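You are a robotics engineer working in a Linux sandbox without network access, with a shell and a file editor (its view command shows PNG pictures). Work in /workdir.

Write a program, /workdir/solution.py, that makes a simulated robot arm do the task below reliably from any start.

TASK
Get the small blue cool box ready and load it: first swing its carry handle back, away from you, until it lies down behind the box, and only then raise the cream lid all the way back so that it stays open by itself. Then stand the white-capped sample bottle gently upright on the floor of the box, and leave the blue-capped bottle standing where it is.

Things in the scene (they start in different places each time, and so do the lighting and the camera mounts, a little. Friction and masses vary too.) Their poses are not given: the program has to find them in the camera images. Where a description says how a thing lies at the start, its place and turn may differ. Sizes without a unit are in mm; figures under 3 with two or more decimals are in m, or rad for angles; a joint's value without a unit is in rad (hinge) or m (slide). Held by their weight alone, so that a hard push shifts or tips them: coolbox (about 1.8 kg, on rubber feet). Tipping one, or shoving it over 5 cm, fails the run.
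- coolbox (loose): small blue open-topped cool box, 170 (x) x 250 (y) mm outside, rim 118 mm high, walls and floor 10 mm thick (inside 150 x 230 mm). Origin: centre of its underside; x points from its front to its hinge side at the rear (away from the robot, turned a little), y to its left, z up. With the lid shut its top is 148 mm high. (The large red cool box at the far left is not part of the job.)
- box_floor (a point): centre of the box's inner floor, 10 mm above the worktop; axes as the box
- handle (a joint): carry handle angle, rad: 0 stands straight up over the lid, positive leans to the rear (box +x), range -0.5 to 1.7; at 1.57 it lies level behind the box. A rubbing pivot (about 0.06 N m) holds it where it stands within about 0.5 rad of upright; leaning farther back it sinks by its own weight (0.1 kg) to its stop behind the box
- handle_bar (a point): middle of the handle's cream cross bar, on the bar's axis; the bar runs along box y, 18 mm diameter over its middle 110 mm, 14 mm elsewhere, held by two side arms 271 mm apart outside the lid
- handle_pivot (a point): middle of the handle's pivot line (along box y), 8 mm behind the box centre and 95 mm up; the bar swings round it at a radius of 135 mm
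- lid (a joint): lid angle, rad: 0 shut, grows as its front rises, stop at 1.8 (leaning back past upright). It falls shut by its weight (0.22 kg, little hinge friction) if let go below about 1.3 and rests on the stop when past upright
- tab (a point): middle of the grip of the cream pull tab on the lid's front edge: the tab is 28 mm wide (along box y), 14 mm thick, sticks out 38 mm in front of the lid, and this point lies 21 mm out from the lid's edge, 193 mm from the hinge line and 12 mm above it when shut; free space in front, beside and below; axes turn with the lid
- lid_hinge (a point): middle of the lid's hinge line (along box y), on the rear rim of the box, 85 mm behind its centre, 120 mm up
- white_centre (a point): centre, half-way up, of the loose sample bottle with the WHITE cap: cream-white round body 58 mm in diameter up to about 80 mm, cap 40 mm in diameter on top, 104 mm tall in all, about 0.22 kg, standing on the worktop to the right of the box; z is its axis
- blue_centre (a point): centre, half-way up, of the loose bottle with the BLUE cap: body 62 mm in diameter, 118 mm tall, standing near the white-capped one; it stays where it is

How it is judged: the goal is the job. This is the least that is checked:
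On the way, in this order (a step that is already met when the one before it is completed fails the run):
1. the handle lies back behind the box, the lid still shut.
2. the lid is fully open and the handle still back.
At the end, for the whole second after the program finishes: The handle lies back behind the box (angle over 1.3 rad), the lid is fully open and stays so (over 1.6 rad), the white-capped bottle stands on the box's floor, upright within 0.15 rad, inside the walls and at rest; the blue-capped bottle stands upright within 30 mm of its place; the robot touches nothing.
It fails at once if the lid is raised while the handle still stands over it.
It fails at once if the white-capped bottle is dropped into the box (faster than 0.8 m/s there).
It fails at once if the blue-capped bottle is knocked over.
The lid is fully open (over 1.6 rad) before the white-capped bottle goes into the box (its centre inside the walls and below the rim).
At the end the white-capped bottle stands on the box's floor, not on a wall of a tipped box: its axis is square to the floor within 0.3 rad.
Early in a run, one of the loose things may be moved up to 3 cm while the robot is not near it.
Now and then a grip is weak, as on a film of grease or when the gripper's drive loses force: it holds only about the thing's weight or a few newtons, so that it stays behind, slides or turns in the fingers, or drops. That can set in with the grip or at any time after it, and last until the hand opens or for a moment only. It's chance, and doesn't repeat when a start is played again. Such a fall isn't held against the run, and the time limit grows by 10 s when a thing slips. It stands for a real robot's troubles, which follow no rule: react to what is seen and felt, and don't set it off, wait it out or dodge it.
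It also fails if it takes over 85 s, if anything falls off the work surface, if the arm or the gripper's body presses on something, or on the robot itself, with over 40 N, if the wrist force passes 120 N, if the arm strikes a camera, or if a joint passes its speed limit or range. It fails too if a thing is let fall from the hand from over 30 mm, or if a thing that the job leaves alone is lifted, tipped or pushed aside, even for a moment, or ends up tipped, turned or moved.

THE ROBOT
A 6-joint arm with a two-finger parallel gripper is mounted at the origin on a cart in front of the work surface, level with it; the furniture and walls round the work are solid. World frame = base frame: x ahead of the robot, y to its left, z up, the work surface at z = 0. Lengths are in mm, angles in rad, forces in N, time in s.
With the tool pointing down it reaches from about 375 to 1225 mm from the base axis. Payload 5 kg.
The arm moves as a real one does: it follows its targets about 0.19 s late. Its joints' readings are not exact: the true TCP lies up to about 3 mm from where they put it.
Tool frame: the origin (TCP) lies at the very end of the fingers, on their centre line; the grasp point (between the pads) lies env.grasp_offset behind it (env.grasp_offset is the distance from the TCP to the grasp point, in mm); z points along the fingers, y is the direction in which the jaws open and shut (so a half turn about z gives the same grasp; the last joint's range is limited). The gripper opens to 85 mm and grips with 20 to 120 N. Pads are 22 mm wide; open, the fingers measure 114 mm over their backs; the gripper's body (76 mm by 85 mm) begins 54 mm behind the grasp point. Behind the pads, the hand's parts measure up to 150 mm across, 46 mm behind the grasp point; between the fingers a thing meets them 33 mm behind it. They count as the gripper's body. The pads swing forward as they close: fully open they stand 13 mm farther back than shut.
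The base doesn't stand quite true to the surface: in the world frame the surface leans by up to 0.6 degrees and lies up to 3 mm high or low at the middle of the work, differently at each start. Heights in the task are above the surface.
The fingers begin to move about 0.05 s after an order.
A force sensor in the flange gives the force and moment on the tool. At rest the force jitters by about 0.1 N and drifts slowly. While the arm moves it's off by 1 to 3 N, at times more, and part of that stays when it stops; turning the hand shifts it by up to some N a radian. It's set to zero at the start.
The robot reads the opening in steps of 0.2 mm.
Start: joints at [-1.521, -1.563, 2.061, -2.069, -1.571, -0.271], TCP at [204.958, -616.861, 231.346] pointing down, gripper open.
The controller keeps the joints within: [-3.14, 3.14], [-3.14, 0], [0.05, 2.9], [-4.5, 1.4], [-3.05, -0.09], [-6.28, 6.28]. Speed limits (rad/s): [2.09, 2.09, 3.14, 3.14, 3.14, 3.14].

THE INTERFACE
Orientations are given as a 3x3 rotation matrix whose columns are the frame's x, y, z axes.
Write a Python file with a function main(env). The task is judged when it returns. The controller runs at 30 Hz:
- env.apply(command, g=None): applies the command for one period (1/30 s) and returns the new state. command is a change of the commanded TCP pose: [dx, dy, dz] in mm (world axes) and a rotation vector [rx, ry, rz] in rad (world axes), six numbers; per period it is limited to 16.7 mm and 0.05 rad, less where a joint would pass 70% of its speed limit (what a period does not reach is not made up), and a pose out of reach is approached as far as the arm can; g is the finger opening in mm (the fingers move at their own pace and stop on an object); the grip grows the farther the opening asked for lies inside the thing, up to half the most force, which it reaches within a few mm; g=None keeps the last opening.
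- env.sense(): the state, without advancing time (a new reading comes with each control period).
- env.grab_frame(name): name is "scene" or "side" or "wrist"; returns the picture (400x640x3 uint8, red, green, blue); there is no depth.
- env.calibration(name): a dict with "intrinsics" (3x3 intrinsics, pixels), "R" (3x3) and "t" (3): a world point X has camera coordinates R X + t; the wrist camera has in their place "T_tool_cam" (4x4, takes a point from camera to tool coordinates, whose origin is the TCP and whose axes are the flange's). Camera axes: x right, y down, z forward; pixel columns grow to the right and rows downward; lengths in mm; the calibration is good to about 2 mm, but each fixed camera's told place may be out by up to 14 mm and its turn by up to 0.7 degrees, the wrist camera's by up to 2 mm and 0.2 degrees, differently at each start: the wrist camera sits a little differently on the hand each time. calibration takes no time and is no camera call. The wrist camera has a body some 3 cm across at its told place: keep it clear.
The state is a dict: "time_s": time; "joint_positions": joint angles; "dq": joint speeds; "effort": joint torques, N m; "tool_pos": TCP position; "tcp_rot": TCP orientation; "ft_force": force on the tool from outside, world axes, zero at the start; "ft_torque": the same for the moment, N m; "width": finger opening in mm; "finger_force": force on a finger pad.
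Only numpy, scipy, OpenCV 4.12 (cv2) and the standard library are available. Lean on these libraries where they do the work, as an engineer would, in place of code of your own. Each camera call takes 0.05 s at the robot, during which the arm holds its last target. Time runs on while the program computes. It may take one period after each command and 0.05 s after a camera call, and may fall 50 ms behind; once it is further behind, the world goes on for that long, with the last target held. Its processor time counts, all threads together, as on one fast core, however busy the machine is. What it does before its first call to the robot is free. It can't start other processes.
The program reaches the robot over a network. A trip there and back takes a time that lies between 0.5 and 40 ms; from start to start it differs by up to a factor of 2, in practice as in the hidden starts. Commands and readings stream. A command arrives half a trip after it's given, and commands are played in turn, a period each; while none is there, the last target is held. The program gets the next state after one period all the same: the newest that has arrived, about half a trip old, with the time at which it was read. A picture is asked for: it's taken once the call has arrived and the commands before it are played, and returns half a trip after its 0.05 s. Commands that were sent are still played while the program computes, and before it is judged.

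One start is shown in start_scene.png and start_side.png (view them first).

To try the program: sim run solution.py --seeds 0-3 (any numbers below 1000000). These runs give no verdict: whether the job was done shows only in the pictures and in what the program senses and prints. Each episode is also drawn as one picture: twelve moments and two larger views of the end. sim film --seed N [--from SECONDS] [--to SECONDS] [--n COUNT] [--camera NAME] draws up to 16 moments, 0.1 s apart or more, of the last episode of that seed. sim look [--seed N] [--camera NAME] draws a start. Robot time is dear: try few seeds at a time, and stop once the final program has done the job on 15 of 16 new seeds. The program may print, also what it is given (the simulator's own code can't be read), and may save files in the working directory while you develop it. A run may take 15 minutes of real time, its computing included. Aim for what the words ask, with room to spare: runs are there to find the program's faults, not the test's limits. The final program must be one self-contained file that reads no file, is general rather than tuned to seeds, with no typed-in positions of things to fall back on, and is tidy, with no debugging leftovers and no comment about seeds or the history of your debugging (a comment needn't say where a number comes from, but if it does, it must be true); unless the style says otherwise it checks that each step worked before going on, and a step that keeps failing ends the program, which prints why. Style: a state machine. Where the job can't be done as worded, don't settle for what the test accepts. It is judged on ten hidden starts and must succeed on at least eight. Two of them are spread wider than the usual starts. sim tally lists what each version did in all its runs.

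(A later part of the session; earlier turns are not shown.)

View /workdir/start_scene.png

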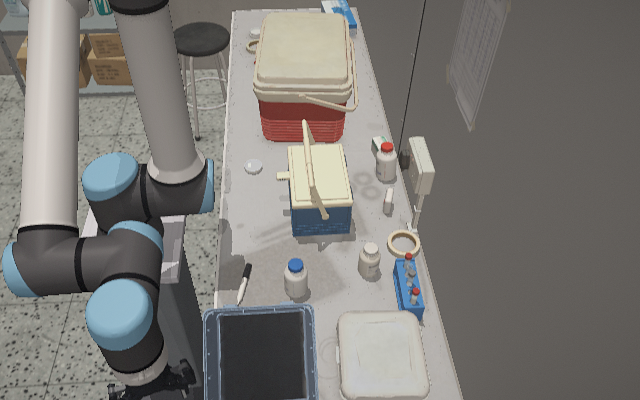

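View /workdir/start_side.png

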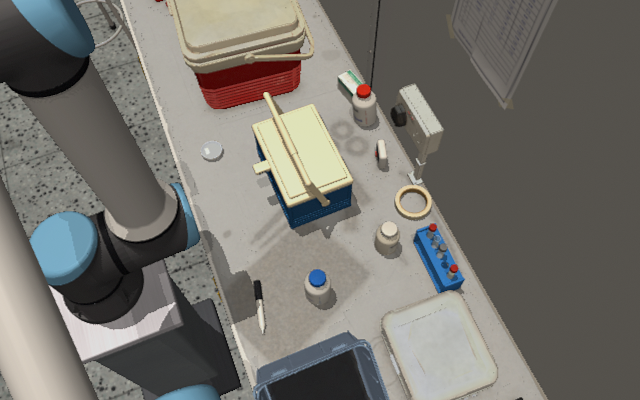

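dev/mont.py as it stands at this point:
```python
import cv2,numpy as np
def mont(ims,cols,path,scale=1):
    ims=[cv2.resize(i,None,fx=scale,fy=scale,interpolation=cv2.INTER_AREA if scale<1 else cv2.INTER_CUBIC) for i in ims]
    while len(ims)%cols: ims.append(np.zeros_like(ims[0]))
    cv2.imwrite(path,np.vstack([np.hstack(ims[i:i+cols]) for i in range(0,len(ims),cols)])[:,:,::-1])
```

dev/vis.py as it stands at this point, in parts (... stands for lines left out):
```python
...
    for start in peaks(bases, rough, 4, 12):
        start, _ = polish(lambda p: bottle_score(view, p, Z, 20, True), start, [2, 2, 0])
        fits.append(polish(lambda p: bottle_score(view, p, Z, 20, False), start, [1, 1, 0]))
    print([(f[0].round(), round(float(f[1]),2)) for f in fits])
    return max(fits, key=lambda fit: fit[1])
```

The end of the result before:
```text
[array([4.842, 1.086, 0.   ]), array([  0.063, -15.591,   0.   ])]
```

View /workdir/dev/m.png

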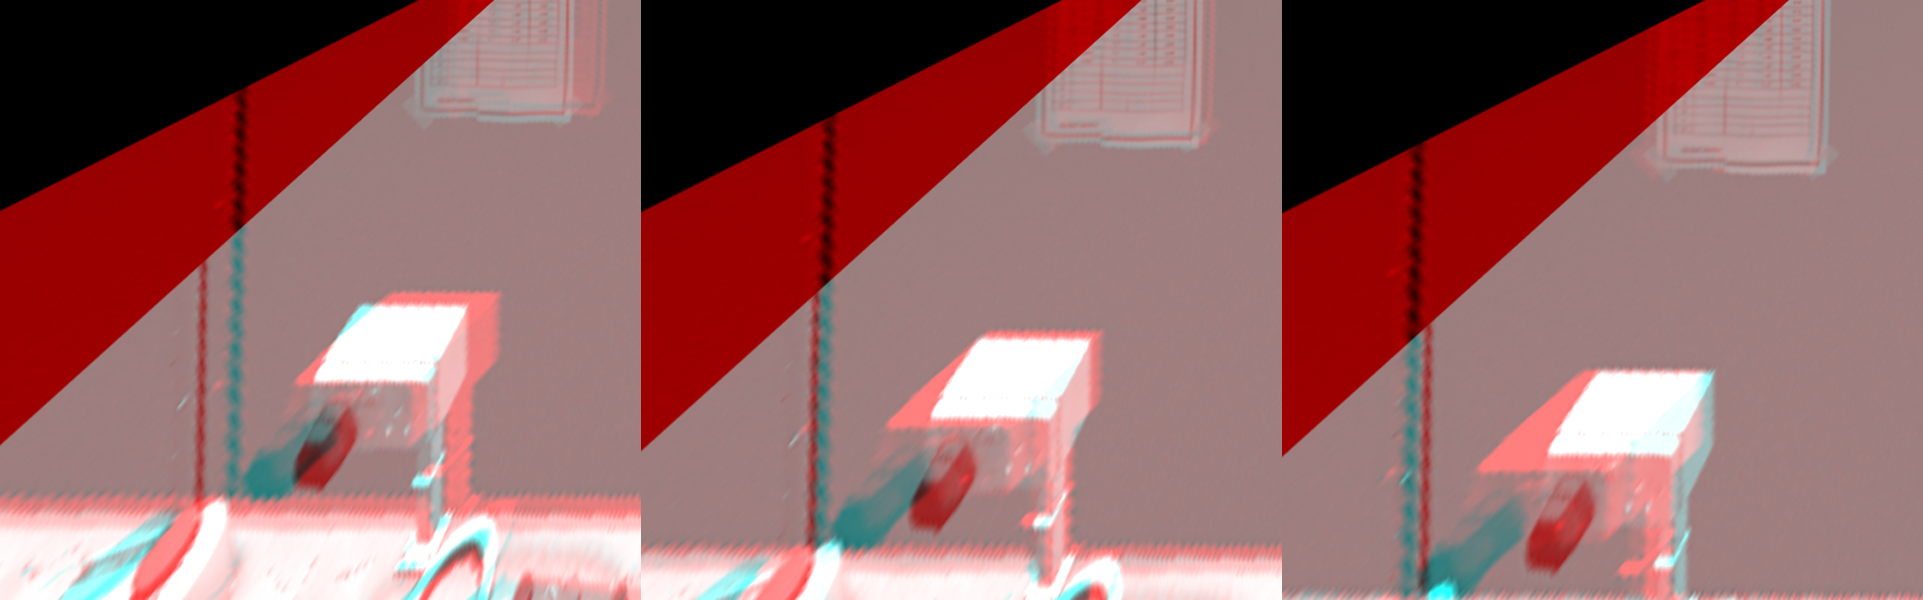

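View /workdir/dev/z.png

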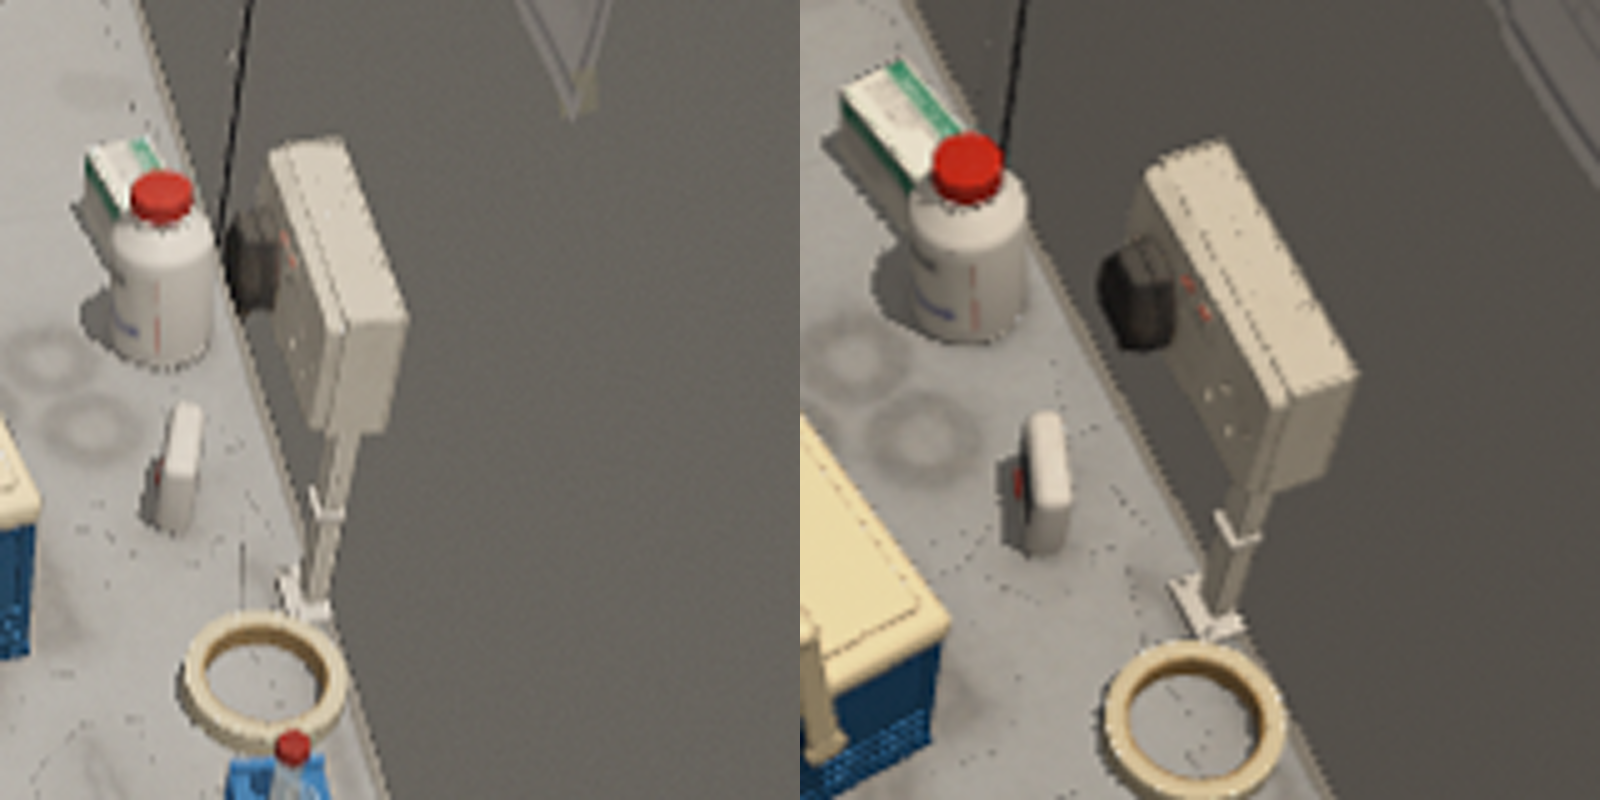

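```bash
cd /workdir/dev; python3 - <<'E'
s=open('vis.py').read()
s=s.replace("    print([(f[0].round(), round(float(f[1]),2)) for f in fits])\n","")
s+='''

def find_blue_cap(view, bases):
    """Where the blue-capped bottle stands: a blue disc with a pale shoulder round it."""
    a = np.linspace(0, 2 * np.pi, 10, endpoint=False)
    ring = np.c_[np.cos(a), np.sin(a), 0 * a]
    blue = np.clip(view.tint / 0.6, 0, 1)
    top = bases[:, None] + BLUE_H * Z
    score = view.sample(blue, top + 14 * ring).mean(1) - view.sample(blue, top + 32 * ring - 8 * Z).mean(1)
    return bases[score.argmax()], score.max()


def fit_lid(view, box):
    angles = np.r_[0.0, np.arange(1.3, 1.9, 0.01)]
    points, tangents = lid_outline(6.0)
    points, ahead = lid_point(points, angles), lid_point(points + tangents, angles)
    fit = view.edges(place(box, points), place(box, ahead - points, False), True).mean(1)
    return angles[fit.argmax()], fit.max()
'''
open('vis.py','w').write(s)
E
cat > ctl.py <<'E'


# ---------------------------------------------------------------- the arm
PERIOD = 1 / 30
OPEN = 85.0


class StepFailed(Exception):
    pass


def hand_rotation(pose):
    return turn(Z, pose[3]) @ turn(Y, pose[4]) @ np.diag([1.0, -1.0, -1.0])


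def hand(position, yaw, lean=0.0):
    """A hand pose: TCP, heading of the camera's side of the hand, and lean towards that side."""
    return np.r_[position, yaw, lean]


class Arm:
    def __init__(self, env):
        self.env = env
        self.state = env.sense()
        self.target = self.measured(0.0)

    def measured(self, near_yaw):
        rot = np.asarray(self.state["tcp_rot"])
        yaw = np.arctan2(rot[0, 1], -rot[1, 1])
        yaw += 2 * np.pi * np.round((near_yaw - yaw) / (2 * np.pi))
        return hand(self.state["tool_pos"], yaw, np.arctan2(-rot[2, 0], -rot[2, 2]))

    @property
    def force(self):
        return np.asarray(self.state["ft_force"])

    def step(self, pose, opening=None):
        spin = Rotation.from_matrix(hand_rotation(pose) @ hand_rotation(self.target).T).as_rotvec()
        self.state = self.env.apply(np.r_[pose[:3] - self.target[:3], spin], opening)
        self.target = pose

    def hold(self, seconds, opening=None):
        for _ in range(round(seconds / PERIOD)):
            self.step(self.target, opening)

    def halt(self):
        """Pull the target back to where the arm is, so that it does not run on."""
        here = self.measured(self.target[3])
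        gap = here - self.target
        count = int(max(np.linalg.norm(gap[:3]) / 16, np.abs(gap[3:]).sum() / 0.045)) + 1
        for _ in range(count):
            self.step(self.target + gap / count)

    def follow(self, path, seconds, opening=None, stop=None, limit=25.0):
        """Run along path(0..1) and let the arm arrive; False if stop() cut the move short."""
        count = max(2, round(seconds / PERIOD))
        calm = self.force
        for i in range(1, count + 1):
            u = i / count
            self.step(path(u * u * (3 - 2 * u)), opening)
            if np.linalg.norm(self.force - calm) > limit:
                self.halt()
                raise StepFailed("the hand ran into something")
            if stop and stop():
                self.halt()
                return False
        return True

    def move(self, pose, speed=300.0, **options):
        start, gap = self.target, pose - self.target
        seconds = max(np.linalg.norm(gap[:3]) / speed, np.abs(gap[3:]).sum() / 0.8, 0.3)
        return self.follow(lambda u: start + u * gap, seconds, **options)

    def rise(self, height, **options):
        return self.move(self.target + max(0.0, height - self.target[2]) * np.eye(5)[2], **options)

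    def settle(self, within=0.6):
        """Wait until the arm is at its target; make up what the controller left out."""
        goal = self.target
        for _ in range(2):
            for _ in range(30):
                self.step(goal)
                gap = self.measured(goal[3]) - goal
                if np.linalg.norm(gap[:3]) < within and np.abs(gap[3:]).max() < within / 300:
                    return
            self.target = goal + gap
            self.move(goal, speed=100.0)
        raise StepFailed("the arm does not reach its target")

    def fingers(self, opening):
        """Order an opening and wait until the fingers have stopped; returns the width."""
        widths = []
        while len(widths) < 45 and (len(widths) < 7 or np.ptp(widths[-4:]) > 0.3):
            self.step(self.target, opening)
            widths.append(self.state["width"])
        return widths[-1]

    def look(self, name):
        image, calibration = self.env.grab_frame(name), self.env.calibration(name)
        if name != "wrist":
            return View(image, *(np.asarray(calibration[key]) for key in ("intrinsics", "R", "t")))
        self.state = self.env.sense()
        tool = np.eye(4)
        tool[:3, :3], tool[:3, 3] = self.state["tcp_rot"], self.state["tool_pos"]
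        camera = np.linalg.inv(tool @ calibration["T_tool_cam"])
        return View(image, np.asarray(calibration["intrinsics"]), camera[:3, :3], camera[:3, 3])


# ---------------------------------------------------------------- the job
TRAVEL_Z = 350.0
GRIP_Z = 59.0


class Job:
    """The state machine: each state is a method that returns the next state."""

    def __init__(self, env):
        self.arm = Arm(env)
        self.box = self.handle = self.bottle = self.blue = None

    def run(self):
        state, visits = self.locate_box, Counter()
        while state:
            visits[state] += 1
            if visits[state] > 4:
                print("giving up:", state.__name__)
                return
            print(f"{self.arm.state['time_s']:5.1f} s {state.__name__}")
            try:
                state = state()
            except StepFailed as reason:
                print(reason)
                return

    def at_box(self, point, lean=0.0):
        """Hand pose at a box-frame point, jaws along the box's y, camera on the side of the robot."""
        return hand(box_point(self.box, np.asarray(point, float)), self.box[3] - np.pi, lean)

    def locate_box(self):
        self.box, fit = find_box([self.arm.look("scene"), self.arm.look("side")])
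        print(self.box, fit)
        self.arm.rise(300.0)
        self.arm.move(self.at_box([15, 0, TRAVEL_Z], -0.1), opening=OPEN)
        return self.inspect_shut_box

    def inspect_shut_box(self):
        arm = self.arm
        arm.move(self.at_box([15, 0, TRAVEL_Z], -0.1), opening=OPEN)
        arm.settle()
        view = arm.look("wrist")
        self.box, fit = fit_box(view, lid_outline, self.box, 64, 0.15)
        self.handle, hfit = fit_handle(view, self.box)
        print(self.box, fit, self.handle, hfit)
        return self.grip_tab if self.handle > 1.5 else self.push_handle

    def push_handle(self):
        arm, first = self.arm, self.handle

        def behind_bar(angle, gap=0.0):
            x, _, z = bar_point(angle)
            return self.at_box([x - 20 - gap, 0, max(z - 16, 161)])

        start = behind_bar(first, 18)
        arm.move(start + [0, 0, 45, 0, 0], speed=200, opening=0.0)
        arm.fingers(0.0)
        arm.move(start, speed=120)
        arm.move(behind_bar(first), speed=60)
        arm.follow(lambda u: behind_bar(first + u * (1.05 - first)), 0.5 + (1.05 - first))
        arm.hold(0.2)
        arm.rise(260.0)
        return self.inspect_shut_box

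    def on_tab(self, angle):
        return self.at_box(lid_point(TAB - 3 * X, angle) - 12 * Z)

    def grip_tab(self):
        arm = self.arm
        arm.move(self.on_tab(0.0) + [0, 0, 70, 0, 0], opening=55.0)
        arm.settle(3.0)
        arm.move(self.on_tab(0.0), speed=100)
        arm.settle(1.0)
        width = arm.fingers(TAB_WIDTH - 2)
        print(width, arm.state["finger_force"], arm.force)
        return self.raise_lid

    def raise_lid(self):
        arm = self.arm
        arm.follow(lambda u: self.on_tab(u * 1.77), 4.0, limit=40)
        arm.hold(0.4)
        print(arm.state["width"], arm.state["finger_force"], arm.force)
        arm.fingers(55.0)
        arm.rise(TRAVEL_Z + 10)
        return self.inspect_open_box

    def inspect_open_box(self):
        arm = self.arm
        arm.move(self.at_box([-20, 0, TRAVEL_Z + 10], 0.0), opening=OPEN)
        arm.settle()
        view = arm.look("wrist")
        print(fit_lid(view, self.box))
        arm.look("scene")
        view = arm.look("side")
        bases = place(self.box, grid(span(0, 240, 4), span(-330, 170, 4), [0]))
        self.bottle, fit = fit_standing(view, bases)
        self.blue, bfit = find_blue_cap(view, bases)
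        print(self.bottle, fit, self.blue, bfit)
        return self.grip_bottle

    def grip_yaw(self):
        """The heading, near the box's, at which the open hand is clear of the box and the other bottle."""
        yaws = self.box[3] - np.pi + span(0, 1.5, 0.1)
        jaw = np.c_[-np.sin(yaws), np.cos(yaws)][:, None] * np.array([-60, -40, 40, 60])[:, None] + self.bottle[:2]
        local = (jaw - self.box[:2]) @ turn(Z, self.box[3])[:2, :2]
        from_box = np.linalg.norm(np.maximum(np.abs(local - [30, 0]) - [125, 145], 0), axis=2)
        from_blue = np.linalg.norm(jaw - self.blue[:2], axis=2) - 31
        room = np.minimum(from_box, from_blue).min(1)
        return yaws[(np.minimum(room, 50) - 5 * np.abs(yaws - yaws.mean())).argmax()]

    def grip_bottle(self):
        arm = self.arm
        yaw = self.grip_yaw()
        above = hand(self.bottle + 190 * Z + 30 * turn(Z, yaw) @ X, yaw)
        arm.move(np.r_[above[:2], 300, above[3:]])
        arm.move(above)
        arm.settle()
        view = arm.look("wrist")
        found, fit = fit_standing(view, self.bottle + grid(span(0, 50, 2.5), span(0, 50, 2.5), [0]))
        self.blue += found - self.bottle
        self.bottle = found
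        print(found, fit, yaw + np.pi)
        arm.move(hand(self.bottle + 135 * Z, yaw), speed=150)
        arm.settle(2.0)
        arm.move(hand(self.bottle + GRIP_Z * Z, yaw), speed=80)
        arm.settle(1.0)
        width = arm.fingers(30.0)
        print(width, arm.state["finger_force"], arm.force)
        arm.look("wrist")
        return self.carry_bottle

    def carry_bottle(self):
        arm = self.arm
        height = self.box[2] + RIM_Z + 30 + GRIP_Z
        arm.rise(height, speed=150)
        arm.settle(5.0)
        arm.look("wrist")
        arm.move(self.at_box([-5, 0, RIM_Z + 30 + GRIP_Z]), speed=200)
        arm.settle(5.0)
        arm.look("wrist")
        arm.move(self.at_box([-5, 0, FLOOR_Z + GRIP_Z + 12]), speed=150)
        arm.settle(1.5)
        calm = arm.force
        arm.move(self.at_box([-5, 0, FLOOR_Z + GRIP_Z - 10]), speed=12, stop=lambda: arm.force[2] - calm[2] > 3)
        arm.hold(0.3)
        print(arm.state["width"], arm.state["finger_force"], arm.force - calm, arm.target[2] - self.box[2])
        arm.fingers(OPEN)
        arm.rise(200, speed=150)
        arm.settle()
        arm.look("wrist")
        arm.move(self.at_box([-20, 0, TRAVEL_Z + 10], 0.0), opening=OPEN)
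        arm.settle()
        arm.look("wrist")
        arm.look("side")
        arm.look("scene")


def main(env):
    Job(env).run()
E
cat > harness.py <<'E'


import pickle, time as _time
_main = main
class _Log:
    def __init__(s, env):
        s.env = env; s.grasp_offset = env.grasp_offset
        s.out = {'cal': {n: env.calibration(n) for n in ('scene', 'side', 'wrist')}, 'shots': [], 'log': []}
    def apply(s, c, g=None):
        st = s.env.apply(c, g)
        s.out['log'].append(np.r_[st['time_s'], st['tool_pos'], st['ft_force'], st['width'], st['finger_force'], -1 if g is None else g, st['ft_torque'], st['joint_positions']])
        return st
    def sense(s): return s.env.sense()
    def calibration(s, n): return s.env.calibration(n)
    def grab_frame(s, n):
        im = s.env.grab_frame(n); s.out['shots'].append((n, im, s.env.sense())); return im
def main(env):
    np.set_printoptions(precision=2, suppress=True)
    L = _Log(env); name = 'r%d' % (_time.time() * 1000 % 1e9)
    print(name)
    try: _main(L)
    finally: pickle.dump(L.out, open('/workdir/dev/d/%s.pkl' % name, 'wb'))
E
cat > build.sh <<'E'
cd /workdir/dev; (echo "from collections import Counter"; echo; cat vis.py ctl.py) > sol.py; cat sol.py harness.py > run.py
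E
sh build.sh; cd /workdir; sim run dev/run.py --seeds 1-2
```

```text
seed 1: ran (32.31 s, 0.65 s of it while the program computed)
  peaks (forces smoothed over 0.04 s; joint_speed as a share of its limit): {'wrist_N': 33.76, 'joint_speed': 0.62}
  printed:
    r226353349
      0.0 s locate_box
    [562.74  48.58   0.     0.16] 0.616347074508667
      3.2 s inspect_shut_box
    [563.37  64.07  -0.75   0.19] 0.774737536907196 -0.12599999999999967 0.5127887
      3.7 s push_handle
      7.5 s inspect_shut_box
    [563.55  63.81  -0.66   0.19] 0.7918515801429749 1.698000000000002 0.7346696
      8.5 s grip_tab
    27.09 48.36406052112579 [-10.25   3.77   9.93]
     11.0 s raise_lid
    26.875 47.96431303024292 [-6.49 -3.64  0.01]
     16.1 s inspect_open_box
    (np.float64(0.0), np.float32(0.18070047))
    [ 563.95 -315.3    -0.66] 0.6916547417640686 [ 498.26 -226.23   -0.66] 1.0
     17.2 s grip_bottle
    [ 566.61 -304.4    -0.66] 0.5315819382667542 -0.20590821213845922
    54.394999999999996 60.84290812024847 [-8.13  3.75 12.16]
     22.1 s carry_bottle
    54.18 64.25410989671946 [-1.51  0.61  9.04] 69.71458739674603
seed 2: ran (32.91 s, 0.7 s of it while the program computed)
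  peaks (forces smoothed over 0.04 s; joint_speed as a share of its limit): {'wrist_N': 35.95, 'joint_speed': 0.67}
  printed:
    r226353349
      0.0 s locate_box
    [549.95 113.62   0.    -0.16] 0.605240523815155
      3.4 s inspect_shut_box
    [546.52 127.4   -0.17  -0.15] 0.7364446520805359 0.08200000000000052 0.35710636
      3.9 s push_handle
      7.5 s inspect_shut_box
    [546.45 127.34   0.43  -0.15] 0.7779442667961121 1.690000000000002 0.65607816
      8.5 s grip_tab
    27.09 47.41520583629608 [-8.29 -3.17 11.48]
     11.1 s raise_lid
    26.875 46.84175491333008 [-4.93 -4.54  4.01]
     16.2 s inspect_open_box
    (np.float64(0.0), np.float32(0.21408206))
    [ 682.65 -242.98    0.43] 0.6856338381767273 [ 458.29 -267.91    0.43] 0.9999883
     17.3 s grip_bottle
    [ 669.31 -254.4     0.43] 0.46965840458869934 -0.1502692911439909
    53.75 60.61636256519705 [-4.47  0.33 11.59]
     22.5 s carry_bottle
    53.535 64.48963284376077 [-2.59 -0.45 11.36] 72.24883354015898
seed 1 drawn, picture: /workdir/pics/film_9_1.png
seed 2 drawn, picture: /workdir/pics/film_9_2.png
2 run
```

View /workdir/pics/film_9_1.png

```bash
cd /workdir/dev; sed -i "s/name = 'r%d' % (_time.time() \* 1000 % 1e9)/name = 'r%d' % (abs(hash(float(env.calibration('side')['t'][0]))) % 100000)/" harness.py; cat > show.py <<'E'
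import pickle,sys,numpy as np
from mont import *
np.set_printoptions(precision=1,suppress=True,linewidth=200)
d=pickle.load(open('d/%s.pkl'%sys.argv[1],'rb'));L=np.array(d['log'])
if len(sys.argv)>2:
    for r in L[(L[:,0]>=float(sys.argv[2]))&(L[:,0]<=float(sys.argv[3]))][::int(sys.argv[4])]: print('%.2f'%r[0],r[1:4],r[4:7],r[7:10],np.round(r[10:13]*1000))
else:
    ims=[]
    for i,(n,im,s) in enumerate(d['shots']):
        im=im.copy();cv2.putText(im,'%d %.1f'%(i,s['time_s']),(5,25),0,.8,(255,255,0),2);ims.append(im)
    mont(ims[2:],3,'m.png')
E
python3 show.py r226353349; python3 show.py r226353349 3.9 31 5
```

View /workdir/dev/m.png

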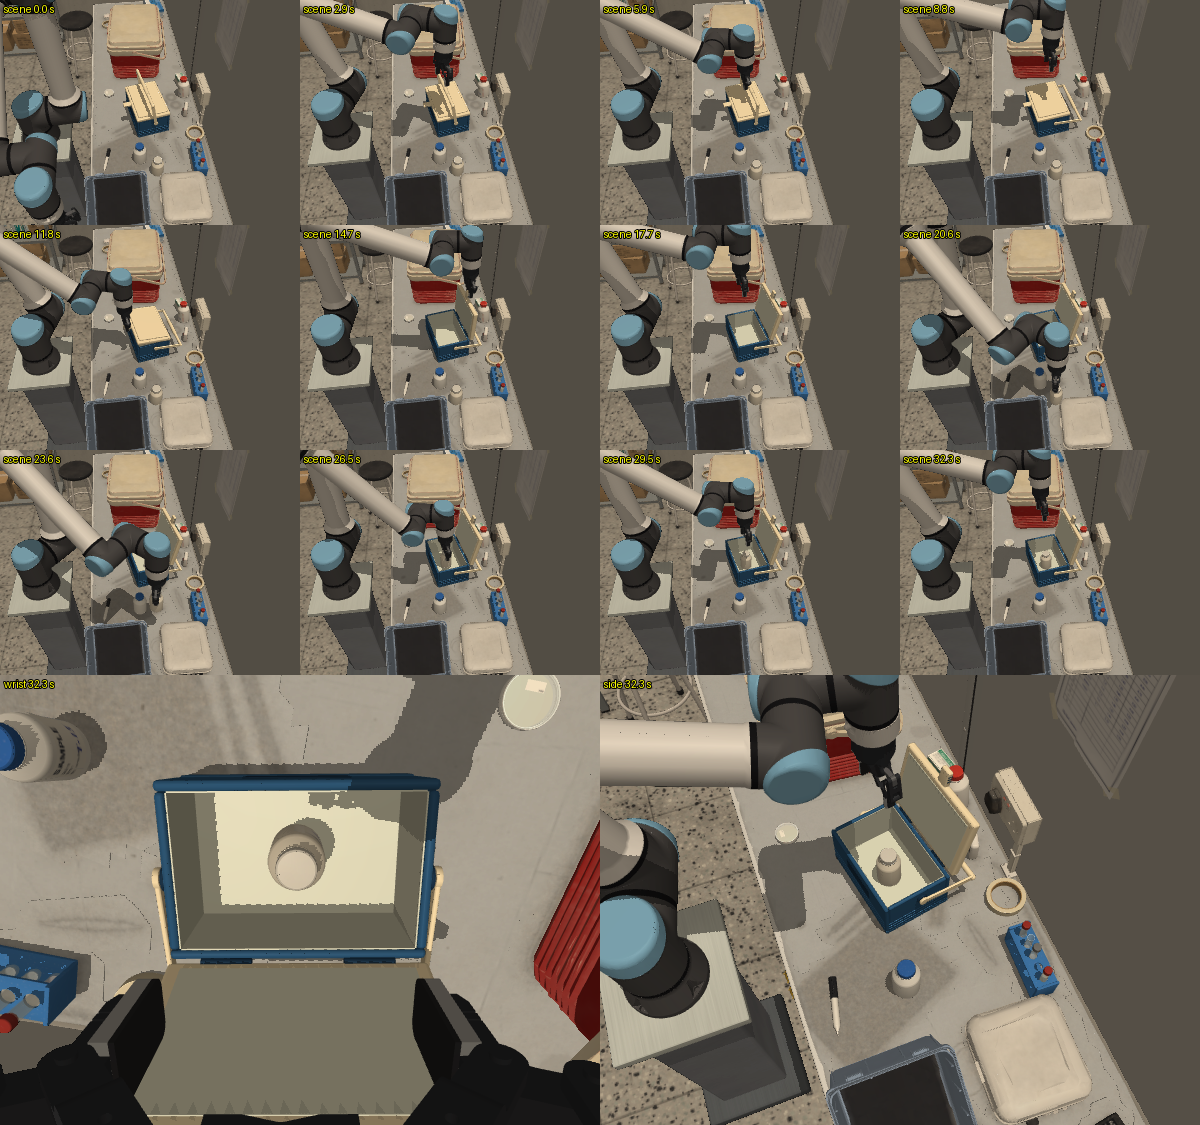

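```text
3.90 [577.5  51.  350. ] [-4.5  1.6 -0.1] [84.9  0.   0. ] [  45. -190.  -17.]
4.07 [574.   51.2 344.2] [-2.7  2.3  1.8] [63.4  0.   0. ] [  47. -284.  -14.]
4.23 [557.8  52.1 318.9] [-3.3  0.6  0.4] [38.3  0.   0. ] [  42. -163.  -10.]
4.40 [535.5  53.6 284.6] [-5.1  1.5  0.9] [11.8  0.   0. ] [ 7. 51. -8.]
4.57 [521.7  54.7 263.9] [-4.3  1.3 -0.5] [0. 0. 0.] [ 22. 102. -13.]
4.73 [518.2  55.  258.4] [-4.4  1.3  0.5] [ 0.  0. -1.] [ 20.  55. -29.]
4.90 [517.8  55.  248. ] [-4.9  1.5  1.2] [ 0.  0. -1.] [  6.  50. -15.]
5.07 [517.5  55.  226.2] [-5.   0.8 -0.6] [ 0.  0. -1.] [ -2.  43. -11.]
5.23 [520.6  55.7 215.3] [-4.9  2.3 -0.3] [ 0.  0. -1.] [  8. 109. -32.]
5.40 [529.7  57.4 212.9] [-4.5  0.6  0. ] [ 0.  0. -1.] [18. -8.  3.]
5.57 [535.9  58.7 212.5] [-5.   1.2  1.2] [ 0.   0.4 -1. ] [-57. 274.  -7.]
5.73 [544.7  60.4 213. ] [-5.9  1.6  1. ] [ 0.   0.3 -1. ] [-46. 243. -31.]
5.90 [559.   63.1 212.8] [-6.1  1.6  0.5] [ 0.   0.2 -1. ] [-30. 186. -15.]
6.07 [577.5  66.7 210.2] [-4.6  0.6  1.3] [ 0.   0.2 -1. ] [-34. 131. -17.]
6.23 [598.3  70.8 204. ] [-5.1  2.1  0.5] [ 0.   0.1 -1. ] [ -4.  82. -11.]
6.40 [618.7  74.8 194. ] [-4.8  2.1  0.9] [ 0.  0. -1.] [  3.  52. -14.]
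6.57 [636.6  78.3 181. ] [-4.7  1.7  0.2] [ 0.  0. -1.] [ 2. -6. -4.]
6.73 [650.4  81.1 167.8] [-4.7  0.2  0.1] [ 0.  0. -1.] [ 29.  -2. -11.]
6.90 [659.7  83.  161.9] [-4.4  1.1 -0.6] [ 0.  0. -1.] [ 21.  -3. -18.]
7.07 [664.6  83.9 160.6] [-4.3  0.7 -0.1] [ 0.  0. -1.] [ 7. 11. -8.]
7.23 [666.1  84.2 160.3] [-4.8  0.8 -0.3] [ 0.  0. -1.] [ 2. 19. -4.]
7.40 [666.   84.3 175.4] [-4.7  0.7 -2.8] [ 0.  0. -1.] [ 22.  48. -17.]
7.57 [667.6  84.2 225. ] [-5.   0.9  1.3] [ 0.  0. 85.] [ 17. -27.  -5.]
7.73 [658.   82.3 261. ] [-3.6  1.   0.3] [23.2  0.  85. ] [  59. -171.   -4.]
7.90 [624.   75.4 302.3] [-4.8  1.3  0.7] [48.2  0.  85. ] [ 22. -59. -11.]
8.07 [592.2  69.2 336.5] [-6.3  2.6  1.6] [72.2  0.  -1. ] [ 20.  22. -26.]
8.23 [581.3  67.4 346.7] [-4.6  2.  -0.1] [84.9  0.  -1. ] [  45. -112.  -36.]
8.40 [578.8  67.1 348.7] [-4.   1.2  0.4] [84.9  0.  -1. ] [  40. -157.  -15.]
8.72 [578.   66.9 349.1] [-4.   1.5  0.4] [81.5  0.  55. ] [  65. -234.  -26.]
8.88 [569.2  64.9 337.4] [-2.8  0.8  1.9] [58.5  0.  55. ] [  85. -331.  -14.]
9.05 [539.4  58.4 298.3] [-2.1  1.3  0.8] [55.  0. 55.] [  50. -179.  -25.]
9.22 [498.9  50.  245.7] [-4.3  1.2  0.5] [55.  0. 55.] [  1.  24. -29.]
9.38 [467.8  44.6 206. ] [-7.1  0.9 -1.8] [55.  0. -1.] [-12. 216. -10.]
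9.55 [457.4  42.9 193. ] [-4.4  1.8  0. ] [55.  0. -1.] [  5.  82. -24.]
9.72 [455.2  42.5 190. ] [-4.2  1.4  0.6] [55.  0. -1.] [ 13.  52. -16.]
9.88 [455.   42.4 184.7] [-4.5  1.1  0.9] [55.  0. -1.] [  3.  27. -27.]
10.05 [455.   42.3 168.6] [-3.2  1.7  1.5] [55.  0. -1.] [ 13.  19. -14.]
10.22 [455.   42.3 146.5] [-4.1  0.4  0.5] [55.  0. -1.] [  6.  29. -10.]
10.38 [454.8  42.4 128.4] [-4.3  1.2 -0.2] [55.  0. -1.] [ 29.  46. -10.]
10.55 [454.6  42.4 121.3] [-4.4  1.2 -0.3] [55.  0. -1.] [ 16.  31. -12.]
10.72 [454.6  42.4 119.7] [-4.6  1.   0. ] [55.  0. 26.] [  6.  23. -15.]
10.88 [454.6  42.4 119.4] [-3.8  1.   0.2] [31.8  0.  26. ] [11. 31. -9.]
11.05 [454.7  42.5 119.6] [-10.3   3.8   9.8] [27.1 48.4 -1. ] [ 873. 1671.   83.]
11.22 [454.7  42.5 119.7] [-4.4  3.   0.7] [27.1 47.9 -1. ] [678.  75. 102.]
11.38 [454.8  42.6 121.8] [-0.9  3.4 -2.8] [27.1 47.8 -1. ] [ 669. -527.   86.]
11.55 [455.2  42.7 126.8] [ 1.   3.4 -5.2] [27.1 47.8 -1. ] [ 506. -825.   35.]
11.72 [456.2  42.8 134.8] [ 1.2  2.4 -5.7] [27.1 47.7 -1. ] [ 484. -900.  -17.]
11.88 [458.1  43.2 145.3] [ 1.1  3.2 -5.4] [27.1 47.7 -1. ] [ 330. -945.   19.]
12.05 [461.1  43.7 158.1] [ 1.2  2.  -6.2] [27.1 47.6 -1. ] [ 239. -792.   -1.]
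12.22 [465.6  44.6 172.5] [ 0.5  2.1 -6.2] [27.1 47.6 -1. ] [  60. -592.   66.]
12.38 [471.9  45.8 188.2] [-0.2  1.  -8. ] [27.1 47.7 -1. ] [ -14. -520.   37.]
12.55 [480.2  47.5 204.6] [-0.3  0.9 -7.1] [27.1 47.7 -1. ] [-141. -387.   18.]
12.72 [490.7  49.5 221.1] [-2.2 -0.6 -7.5] [27.1 47.8 -1. ] [-304. -234.   27.]
12.88 [503.3  52.  237.1] [-1.7 -0.5 -8.9] [27.1 47.8 -1. ] [-421. -101.   39.]
13.05 [518.   54.8 252.1] [-2.6 -0.2 -8.3] [27.1 47.9 -1. ] [-552.   28.   74.]
13.22 [534.3  58.  265.6] [-1.5 -1.4 -8.6] [27.1 47.8 -1. ] [-622.   54.   57.]
13.38 [552.1  61.5 277.1] [ -3.5  -0.7 -10.2] [26.9 47.7 -1. ] [-678.  235.    8.]
13.55 [570.6  65.2 286.4] [ -4.6  -0.3 -10.1] [26.9 47.7 -1. ] [-509.  630.   98.]
13.72 [589.5  69.  293.5] [ -5.5  -0.9 -11.5] [26.9 47.6 -1. ] [-473.  595.   68.]
13.88 [608.2  72.6 298.3] [-5.4 -1.8 -9.4] [26.9 47.7 -1. ] [-536.  896.   97.]
14.05 [626.2  76.1 301.4] [-6.9 -2.3 -6. ] [26.9 47.7 -1. ] [-798. 1341.   75.]
14.22 [643.   79.3 302.6] [-7.2 -2.4 -4.6] [26.9 47.8 -1. ] [-848. 1397.   99.]
14.38 [658.   82.2 302.5] [-7.3 -2.4 -3.3] [26.9 47.8 -1. ] [-878. 1212.   60.]
14.55 [670.9  84.7 301.5] [-7.3 -2.5 -2.5] [26.9 47.9 -1. ] [-1129.  1237.   -46.]
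14.72 [681.4  86.8 300. ] [-7.1 -3.4  0.2] [26.9 48.1 -1. ] [-1214.  1365.   -40.]
14.88 [689.1  88.3 298.6] [-6.7 -3.4  0.5] [26.9 48.  -1. ] [-1310.  1223.   -49.]
15.05 [693.9  89.2 297.5] [-7.4 -3.2  0.7] [26.9 48.1 -1. ] [-1305.  1313.   -44.]
15.22 [695.8  89.5 297. ] [-7.1 -3.5  0.3] [26.9 48.  -1. ] [-1297.  1265.   -36.]
15.38 [696.2  89.6 296.9] [-7.  -3.8  0.7] [26.9 48.1 -1. ] [-1316.  1365.   -27.]
15.55 [696.4  89.9 296.9] [-4.8  1.1 -0.2] [35.3  0.  55. ] [ 7. 11. -5.]
15.72 [696.6  89.9 297.1] [-4.6  1.  -0.5] [54.8  0.  55. ] [ 5. 27. -9.]
15.88 [696.5  90.  297.1] [-5.   1.  -0.6] [55.  0. -1.] [18. 21. -9.]
16.05 [696.3  90.  308.4] [-4.7  1.1 -2.6] [55.  0. -1.] [  8.  22. -12.]
16.22 [696.9  89.7 341.5] [-4.5  1.2  1.3] [58.5  0.  85. ] [ 18. -89. -23.]
16.38 [679.5  86.2 356. ] [-1.8  2.   0.5] [81.5  0.  85. ] [  62. -260.  -25.]
16.55 [628.3  75.7 360.1] [-4.3  0.8 -0.7] [84.9  0.  85. ] [ 12. -26.  -1.]
16.72 [573.8  65.1 360.8] [-6.8  1.2 -0.1] [84.9  0.  -1. ] [-47. 329. -21.]
16.88 [550.7  61.1 360. ] [-4.9  0.7 -0. ] [84.9  0.  -1. ] [-22. 153.  -7.]
17.05 [545.3  60.2 359.5] [-4.3  1.2  0.3] [84.9  0.  -1. ] [ 13.  69. -13.]
17.55 [543.9  59.9 359.3] [-4.3  1.6  0.1] [84.9  0.  -1. ] [ 19.  36. -21.]
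17.72 [543.8  54.4 358.5] [-3.8  3.8  0.1] [84.9  0.  -1. ] [189.  30. -19.]
17.88 [543.5  27.  354.1] [-3.4  3.4  1.1] [84.9  0.  -1. ] [193.  30. -18.]
18.05 [543.1 -23.9 346. ] [-3.8  3.4  0.3] [84.9  0.  -1. ] [126.  18.   3.]
18.22 [542.2 -90.3 335.3] [-4.1  2.2  1.2] [84.9  0.  -1. ] [ 56.  26. -10.]
18.38 [ 540.7 -161.8  323.9] [-4.3  1.6  0.6] [84.9  0.  -1. ] [-30.  24.  -2.]
18.55 [ 538.6 -227.8  313.3] [-5.6  1.4  1.2] [84.9  0.  -1. ] [-97.  29. -15.]
18.72 [ 536.5 -277.5  305.2] [-4.9 -0.3 -0.2] [84.9  0.  -1. ] [-193.   31.    7.]
18.88 [ 535.4 -301.7  297.3] [-5.1  1.2  3.4] [84.9  0.  -1. ] [-109.   45.   12.]
19.05 [ 535.8 -308.7  256.5] [-5.2  2.5  0.3] [84.9  0.  -1. ] [-35.  13.  12.]
19.22 [ 534.9 -309.2  208.5] [-4.6  2.  -1.7] [84.9  0.  -1. ] [ 9. 36.  4.]
19.38 [ 534.6 -309.1  193.3] [-4.4  2.2 -0.5] [84.9  0.  -1. ] [ 8. 25. -3.]
19.55 [ 534.6 -309.1  190.1] [-4.9  2.3  0. ] [84.9  0.  -1. ] [22. 32.  8.]
19.86 [ 535.  -309.1  188.9] [-5.4  1.9  0.5] [84.9  0.  -1. ] [ 4. 88. 26.]
20.02 [ 542.3 -308.4  176.9] [-5.9  2.5  0.7] [84.9  0.  -1. ] [  4. 101.  -2.]
20.19 [ 556.1 -306.3  152.8] [-5.   3.2  0.3] [84.9  0.  -1. ] [ 30. -24.   0.]
20.36 [ 563.9 -304.8  138.7] [-5.3  2.8 -0.4] [84.9  0.  -1. ] [ 28. -12.   3.]
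20.52 [ 566.  -304.5  135.2] [-4.6  2.4  0.4] [84.9  0.  -1. ] [11. 21.  3.]
20.69 [ 566.6 -304.5  132.7] [-5.3  1.8  1.3] [84.9  0.  -1. ] [27. 43. 30.]
20.86 [ 566.7 -304.5  123.3] [-5.   2.   0.1] [84.9  0.  -1. ] [16. 25.  0.]
21.02 [ 566.8 -304.5  107. ] [-4.8  2.5  0.5] [84.9  0.  -1. ] [10. 35.  9.]
21.19 [ 566.7 -304.5   88.1] [-4.9  2.7 -0.5] [84.9  0.  -1. ] [16. 35. -5.]
21.36 [ 566.6 -304.4   71.4] [-5.1  2.1 -0.4] [84.9  0.  -1. ] [13. 49. 11.]
21.52 [ 566.5 -304.3   61.7] [-4.8  2.5 -0.1] [84.9  0.  -1. ] [ 9. 36. -8.]
21.69 [ 566.6 -304.4   59. ] [-5.1  2.6  0.5] [84.9  0.  30. ] [16. 21. -7.]
21.86 [ 566.6 -304.4   58.5] [-5.   2.8  0.6] [68.2  0.  30. ] [26. 25.  4.]
22.02 [ 567.1 -304.9   59.1] [-8.1  3.7 12.6] [54.4 60.9 30. ] [377. 868.  17.]
22.26 [ 566.9 -304.8   59.2] [-5.1  1.7  0.8] [54.2 62.8 -1. ] [-228.  188.   -4.]
22.43 [ 566.3 -304.2   66. ] [-4.6  2.1 -3.6] [54.2 63.3 -1. ] [ 9. 20. -1.]
22.59 [ 566.5 -304.3   87.3] [-4.2  3.2 -1.9] [54.2 63.3 -1. ] [20. 33.  3.]
22.76 [ 566.8 -304.6  119. ] [-4.9  1.8 -1.4] [54.2 63.3 -1. ] [ 7. 29.  4.]
22.93 [ 567.  -304.7  153.7] [-4.5  2.8 -1.4] [54.2 63.3 -1. ] [-4. 20.  6.]
23.09 [ 567.  -304.7  183.5] [-5.1  3.3 -2.5] [54.2 63.3 -1. ] [25. 25.  4.]
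23.26 [ 566.8 -304.6  200.3] [-4.8  2.5 -1.5] [54.2 63.3 -1. ] [17. 27.  3.]
23.49 [ 566.6 -304.1  205.5] [-4.7  1.8 -2.1] [54.2 63.3 -1. ] [-48.  32.  -1.]
23.66 [ 566.4 -298.1  206. ] [-5.3  0.8 -2.1] [54.2 63.3 -1. ] [-100.   31.    1.]
23.82 [ 566.1 -279.8  206.2] [-3.7  0.3 -2.2] [54.2 63.3 -1. ] [-113.   18.    4.]
23.99 [ 565.7 -249.4  206.2] [-3.9  3.1 -1.9] [54.2 63.3 -1. ] [-79.  23.   3.]
24.16 [ 565.1 -209.7  206.3] [-5.4  1.4 -1.2] [54.2 63.3 -1. ] [-45.  40.   6.]
24.32 [ 564.3 -163.7  206.3] [-3.9 -0.1 -1.9] [54.2 63.3 -1. ] [-12.  28.  -5.]
24.49 [ 563.4 -114.8  206.3] [-3.1  1.9 -2.4] [54.2 63.3 -1. ] [ 16.  28. -13.]
24.66 [562.4 -66.4 206.2] [-5.2  2.5 -3. ] [54.2 63.3 -1. ] [64. 32. -6.]
24.82 [561.2 -21.6 206.2] [-4.8  2.5 -2.4] [54.2 63.3 -1. ] [ 85.  31. -15.]
24.99 [560.2  16.2 206.2] [-3.3  1.6 -3. ] [54.2 63.3 -1. ] [120.  41. -28.]
25.16 [559.3  43.7 206.2] [-4.   2.1 -1.8] [54.2 63.3 -1. ] [139.  31. -12.]
25.32 [558.7  57.9 206.2] [-4.1  1.5 -1.7] [54.2 63.3 -1. ] [118.  26.  -8.]
25.56 [558.6  62.3 205.2] [-4.3  1.  -1.6] [54.2 63.3 -1. ] [ 31.  37. -13.]
25.73 [558.8  62.7 193.1] [-4.3  0.2 -1. ] [54.2 63.3 -1. ] [ 12.  44. -13.]
25.89 [559.1  62.7 165.8] [-4.1  1.8 -1.8] [54.2 63.3 -1. ] [ 18.  56. -12.]
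26.06 [559.2  62.7 131.3] [-2.4  0.9 -1.9] [54.2 63.3 -1. ] [10. 28. -2.]
26.23 [558.8  62.8 100.8] [-3.6  1.  -2.9] [54.2 63.3 -1. ] [  9.  33. -24.]
26.39 [558.4  62.9  85.2] [-4.8  0.9 -2.8] [54.2 63.3 -1. ] [ 14.  41. -11.]
26.56 [558.4  62.9  81.2] [-4.7  0.9 -2.3] [54.2 63.3 -1. ] [ 5. 34. -8.]
26.73 [558.5  62.9  80.3] [-4.4  1.1 -1.6] [54.2 63.3 -1. ] [19. 28. -9.]
26.89 [558.5  62.9  79.5] [-4.7  1.1 -1.6] [54.2 63.3 -1. ] [ 6. 44. -6.]
27.06 [558.5  62.9  78.1] [-4.4  1.6 -1.5] [54.2 63.3 -1. ] [  8.  39. -15.]
27.23 [558.5  62.9  76. ] [-4.4  1.  -2. ] [54.2 63.3 -1. ] [ 18.  22. -13.]
27.39 [558.5  62.9  73.5] [-4.7  1.7 -1.9] [54.2 63.3 -1. ] [  8.  36. -27.]
27.56 [558.5  62.9  70.6] [-4.2  1.1 -1.8] [54.2 63.3 -1. ] [ 8. 33. -8.]
27.73 [559.7  62.8  68.9] [-13.9   6.9  38.1] [54.2 67.3 -1. ] [1882. 2877.   22.]
27.89 [559.4  62.8  69.2] [-7.8  2.4 12. ] [54.2 64.8 -1. ] [ 349. 1051.    4.]
28.06 [559.   62.8  69.2] [-5.5  1.3  5.4] [54.2 64.1 85. ] [ 18. 424. -15.]
28.23 [558.7  62.8  69. ] [-4.1  1.4  0.2] [76.3  0.  85. ] [17. 23. -6.]
28.39 [558.7  62.8  69.1] [-4.   1.3  0.1] [84.9  0.  85. ] [  8.  28. -10.]
28.56 [558.6  62.8  69.4] [-4.1  1.  -0.6] [84.9  0.  -1. ] [  9.  42. -13.]
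28.73 [558.5  62.8  78. ] [-5.1  1.3 -0.9] [84.9  0.  -1. ] [ 10.  13. -31.]
28.89 [558.9  62.8 101.9] [-4.2  0.8  0. ] [84.9  0.  -1. ] [  7.  18. -20.]
29.06 [559.3  62.7 135.5] [-4.   0.9 -1.1] [84.9  0.  -1. ] [  7.  30. -13.]
29.23 [559.5  62.7 168.8] [-5.8  2.  -0.4] [84.9  0.  -1. ] [ 6. 27. -0.]
29.39 [559.3  62.7 191. ] [-4.4  1.6  0.5] [84.9  0.  -1. ] [ 3. 15. -9.]
29.56 [558.9  62.8 198.1] [-3.6  1.5  0.1] [84.9  0.  -1. ] [ 10.  34. -20.]
29.80 [558.8  62.8 199.8] [-4.6  0.9 -0.4] [84.9  0.  85. ] [  6.   9. -11.]
29.97 [557.8  62.7 206. ] [-3.9  1.9 -1.9] [84.9  0.  85. ] [ 17.  -0. -17.]
30.13 [555.   61.8 246.2] [-3.7  1.8 -2.7] [84.9  0.  85. ] [  8.   4. -11.]
30.30 [550.7  60.5 307.8] [-3.7  2.   1.6] [84.9  0.  85. ] [ -9.  12. -12.]
30.47 [546.5  59.9 346.7] [-4.1  1.   1.2] [84.9  0.  -1. ] [ 13.  53. -23.]
30.63 [544.5  59.9 356.8] [-4.2  0.8  0.1] [84.9  0.  -1. ] [ 3. 36. -7.]
30.80 [544.1  59.9 358.8] [-4.3  1.3  0.1] [84.9  0.  -1. ] [ 12.  41. -18.]
```

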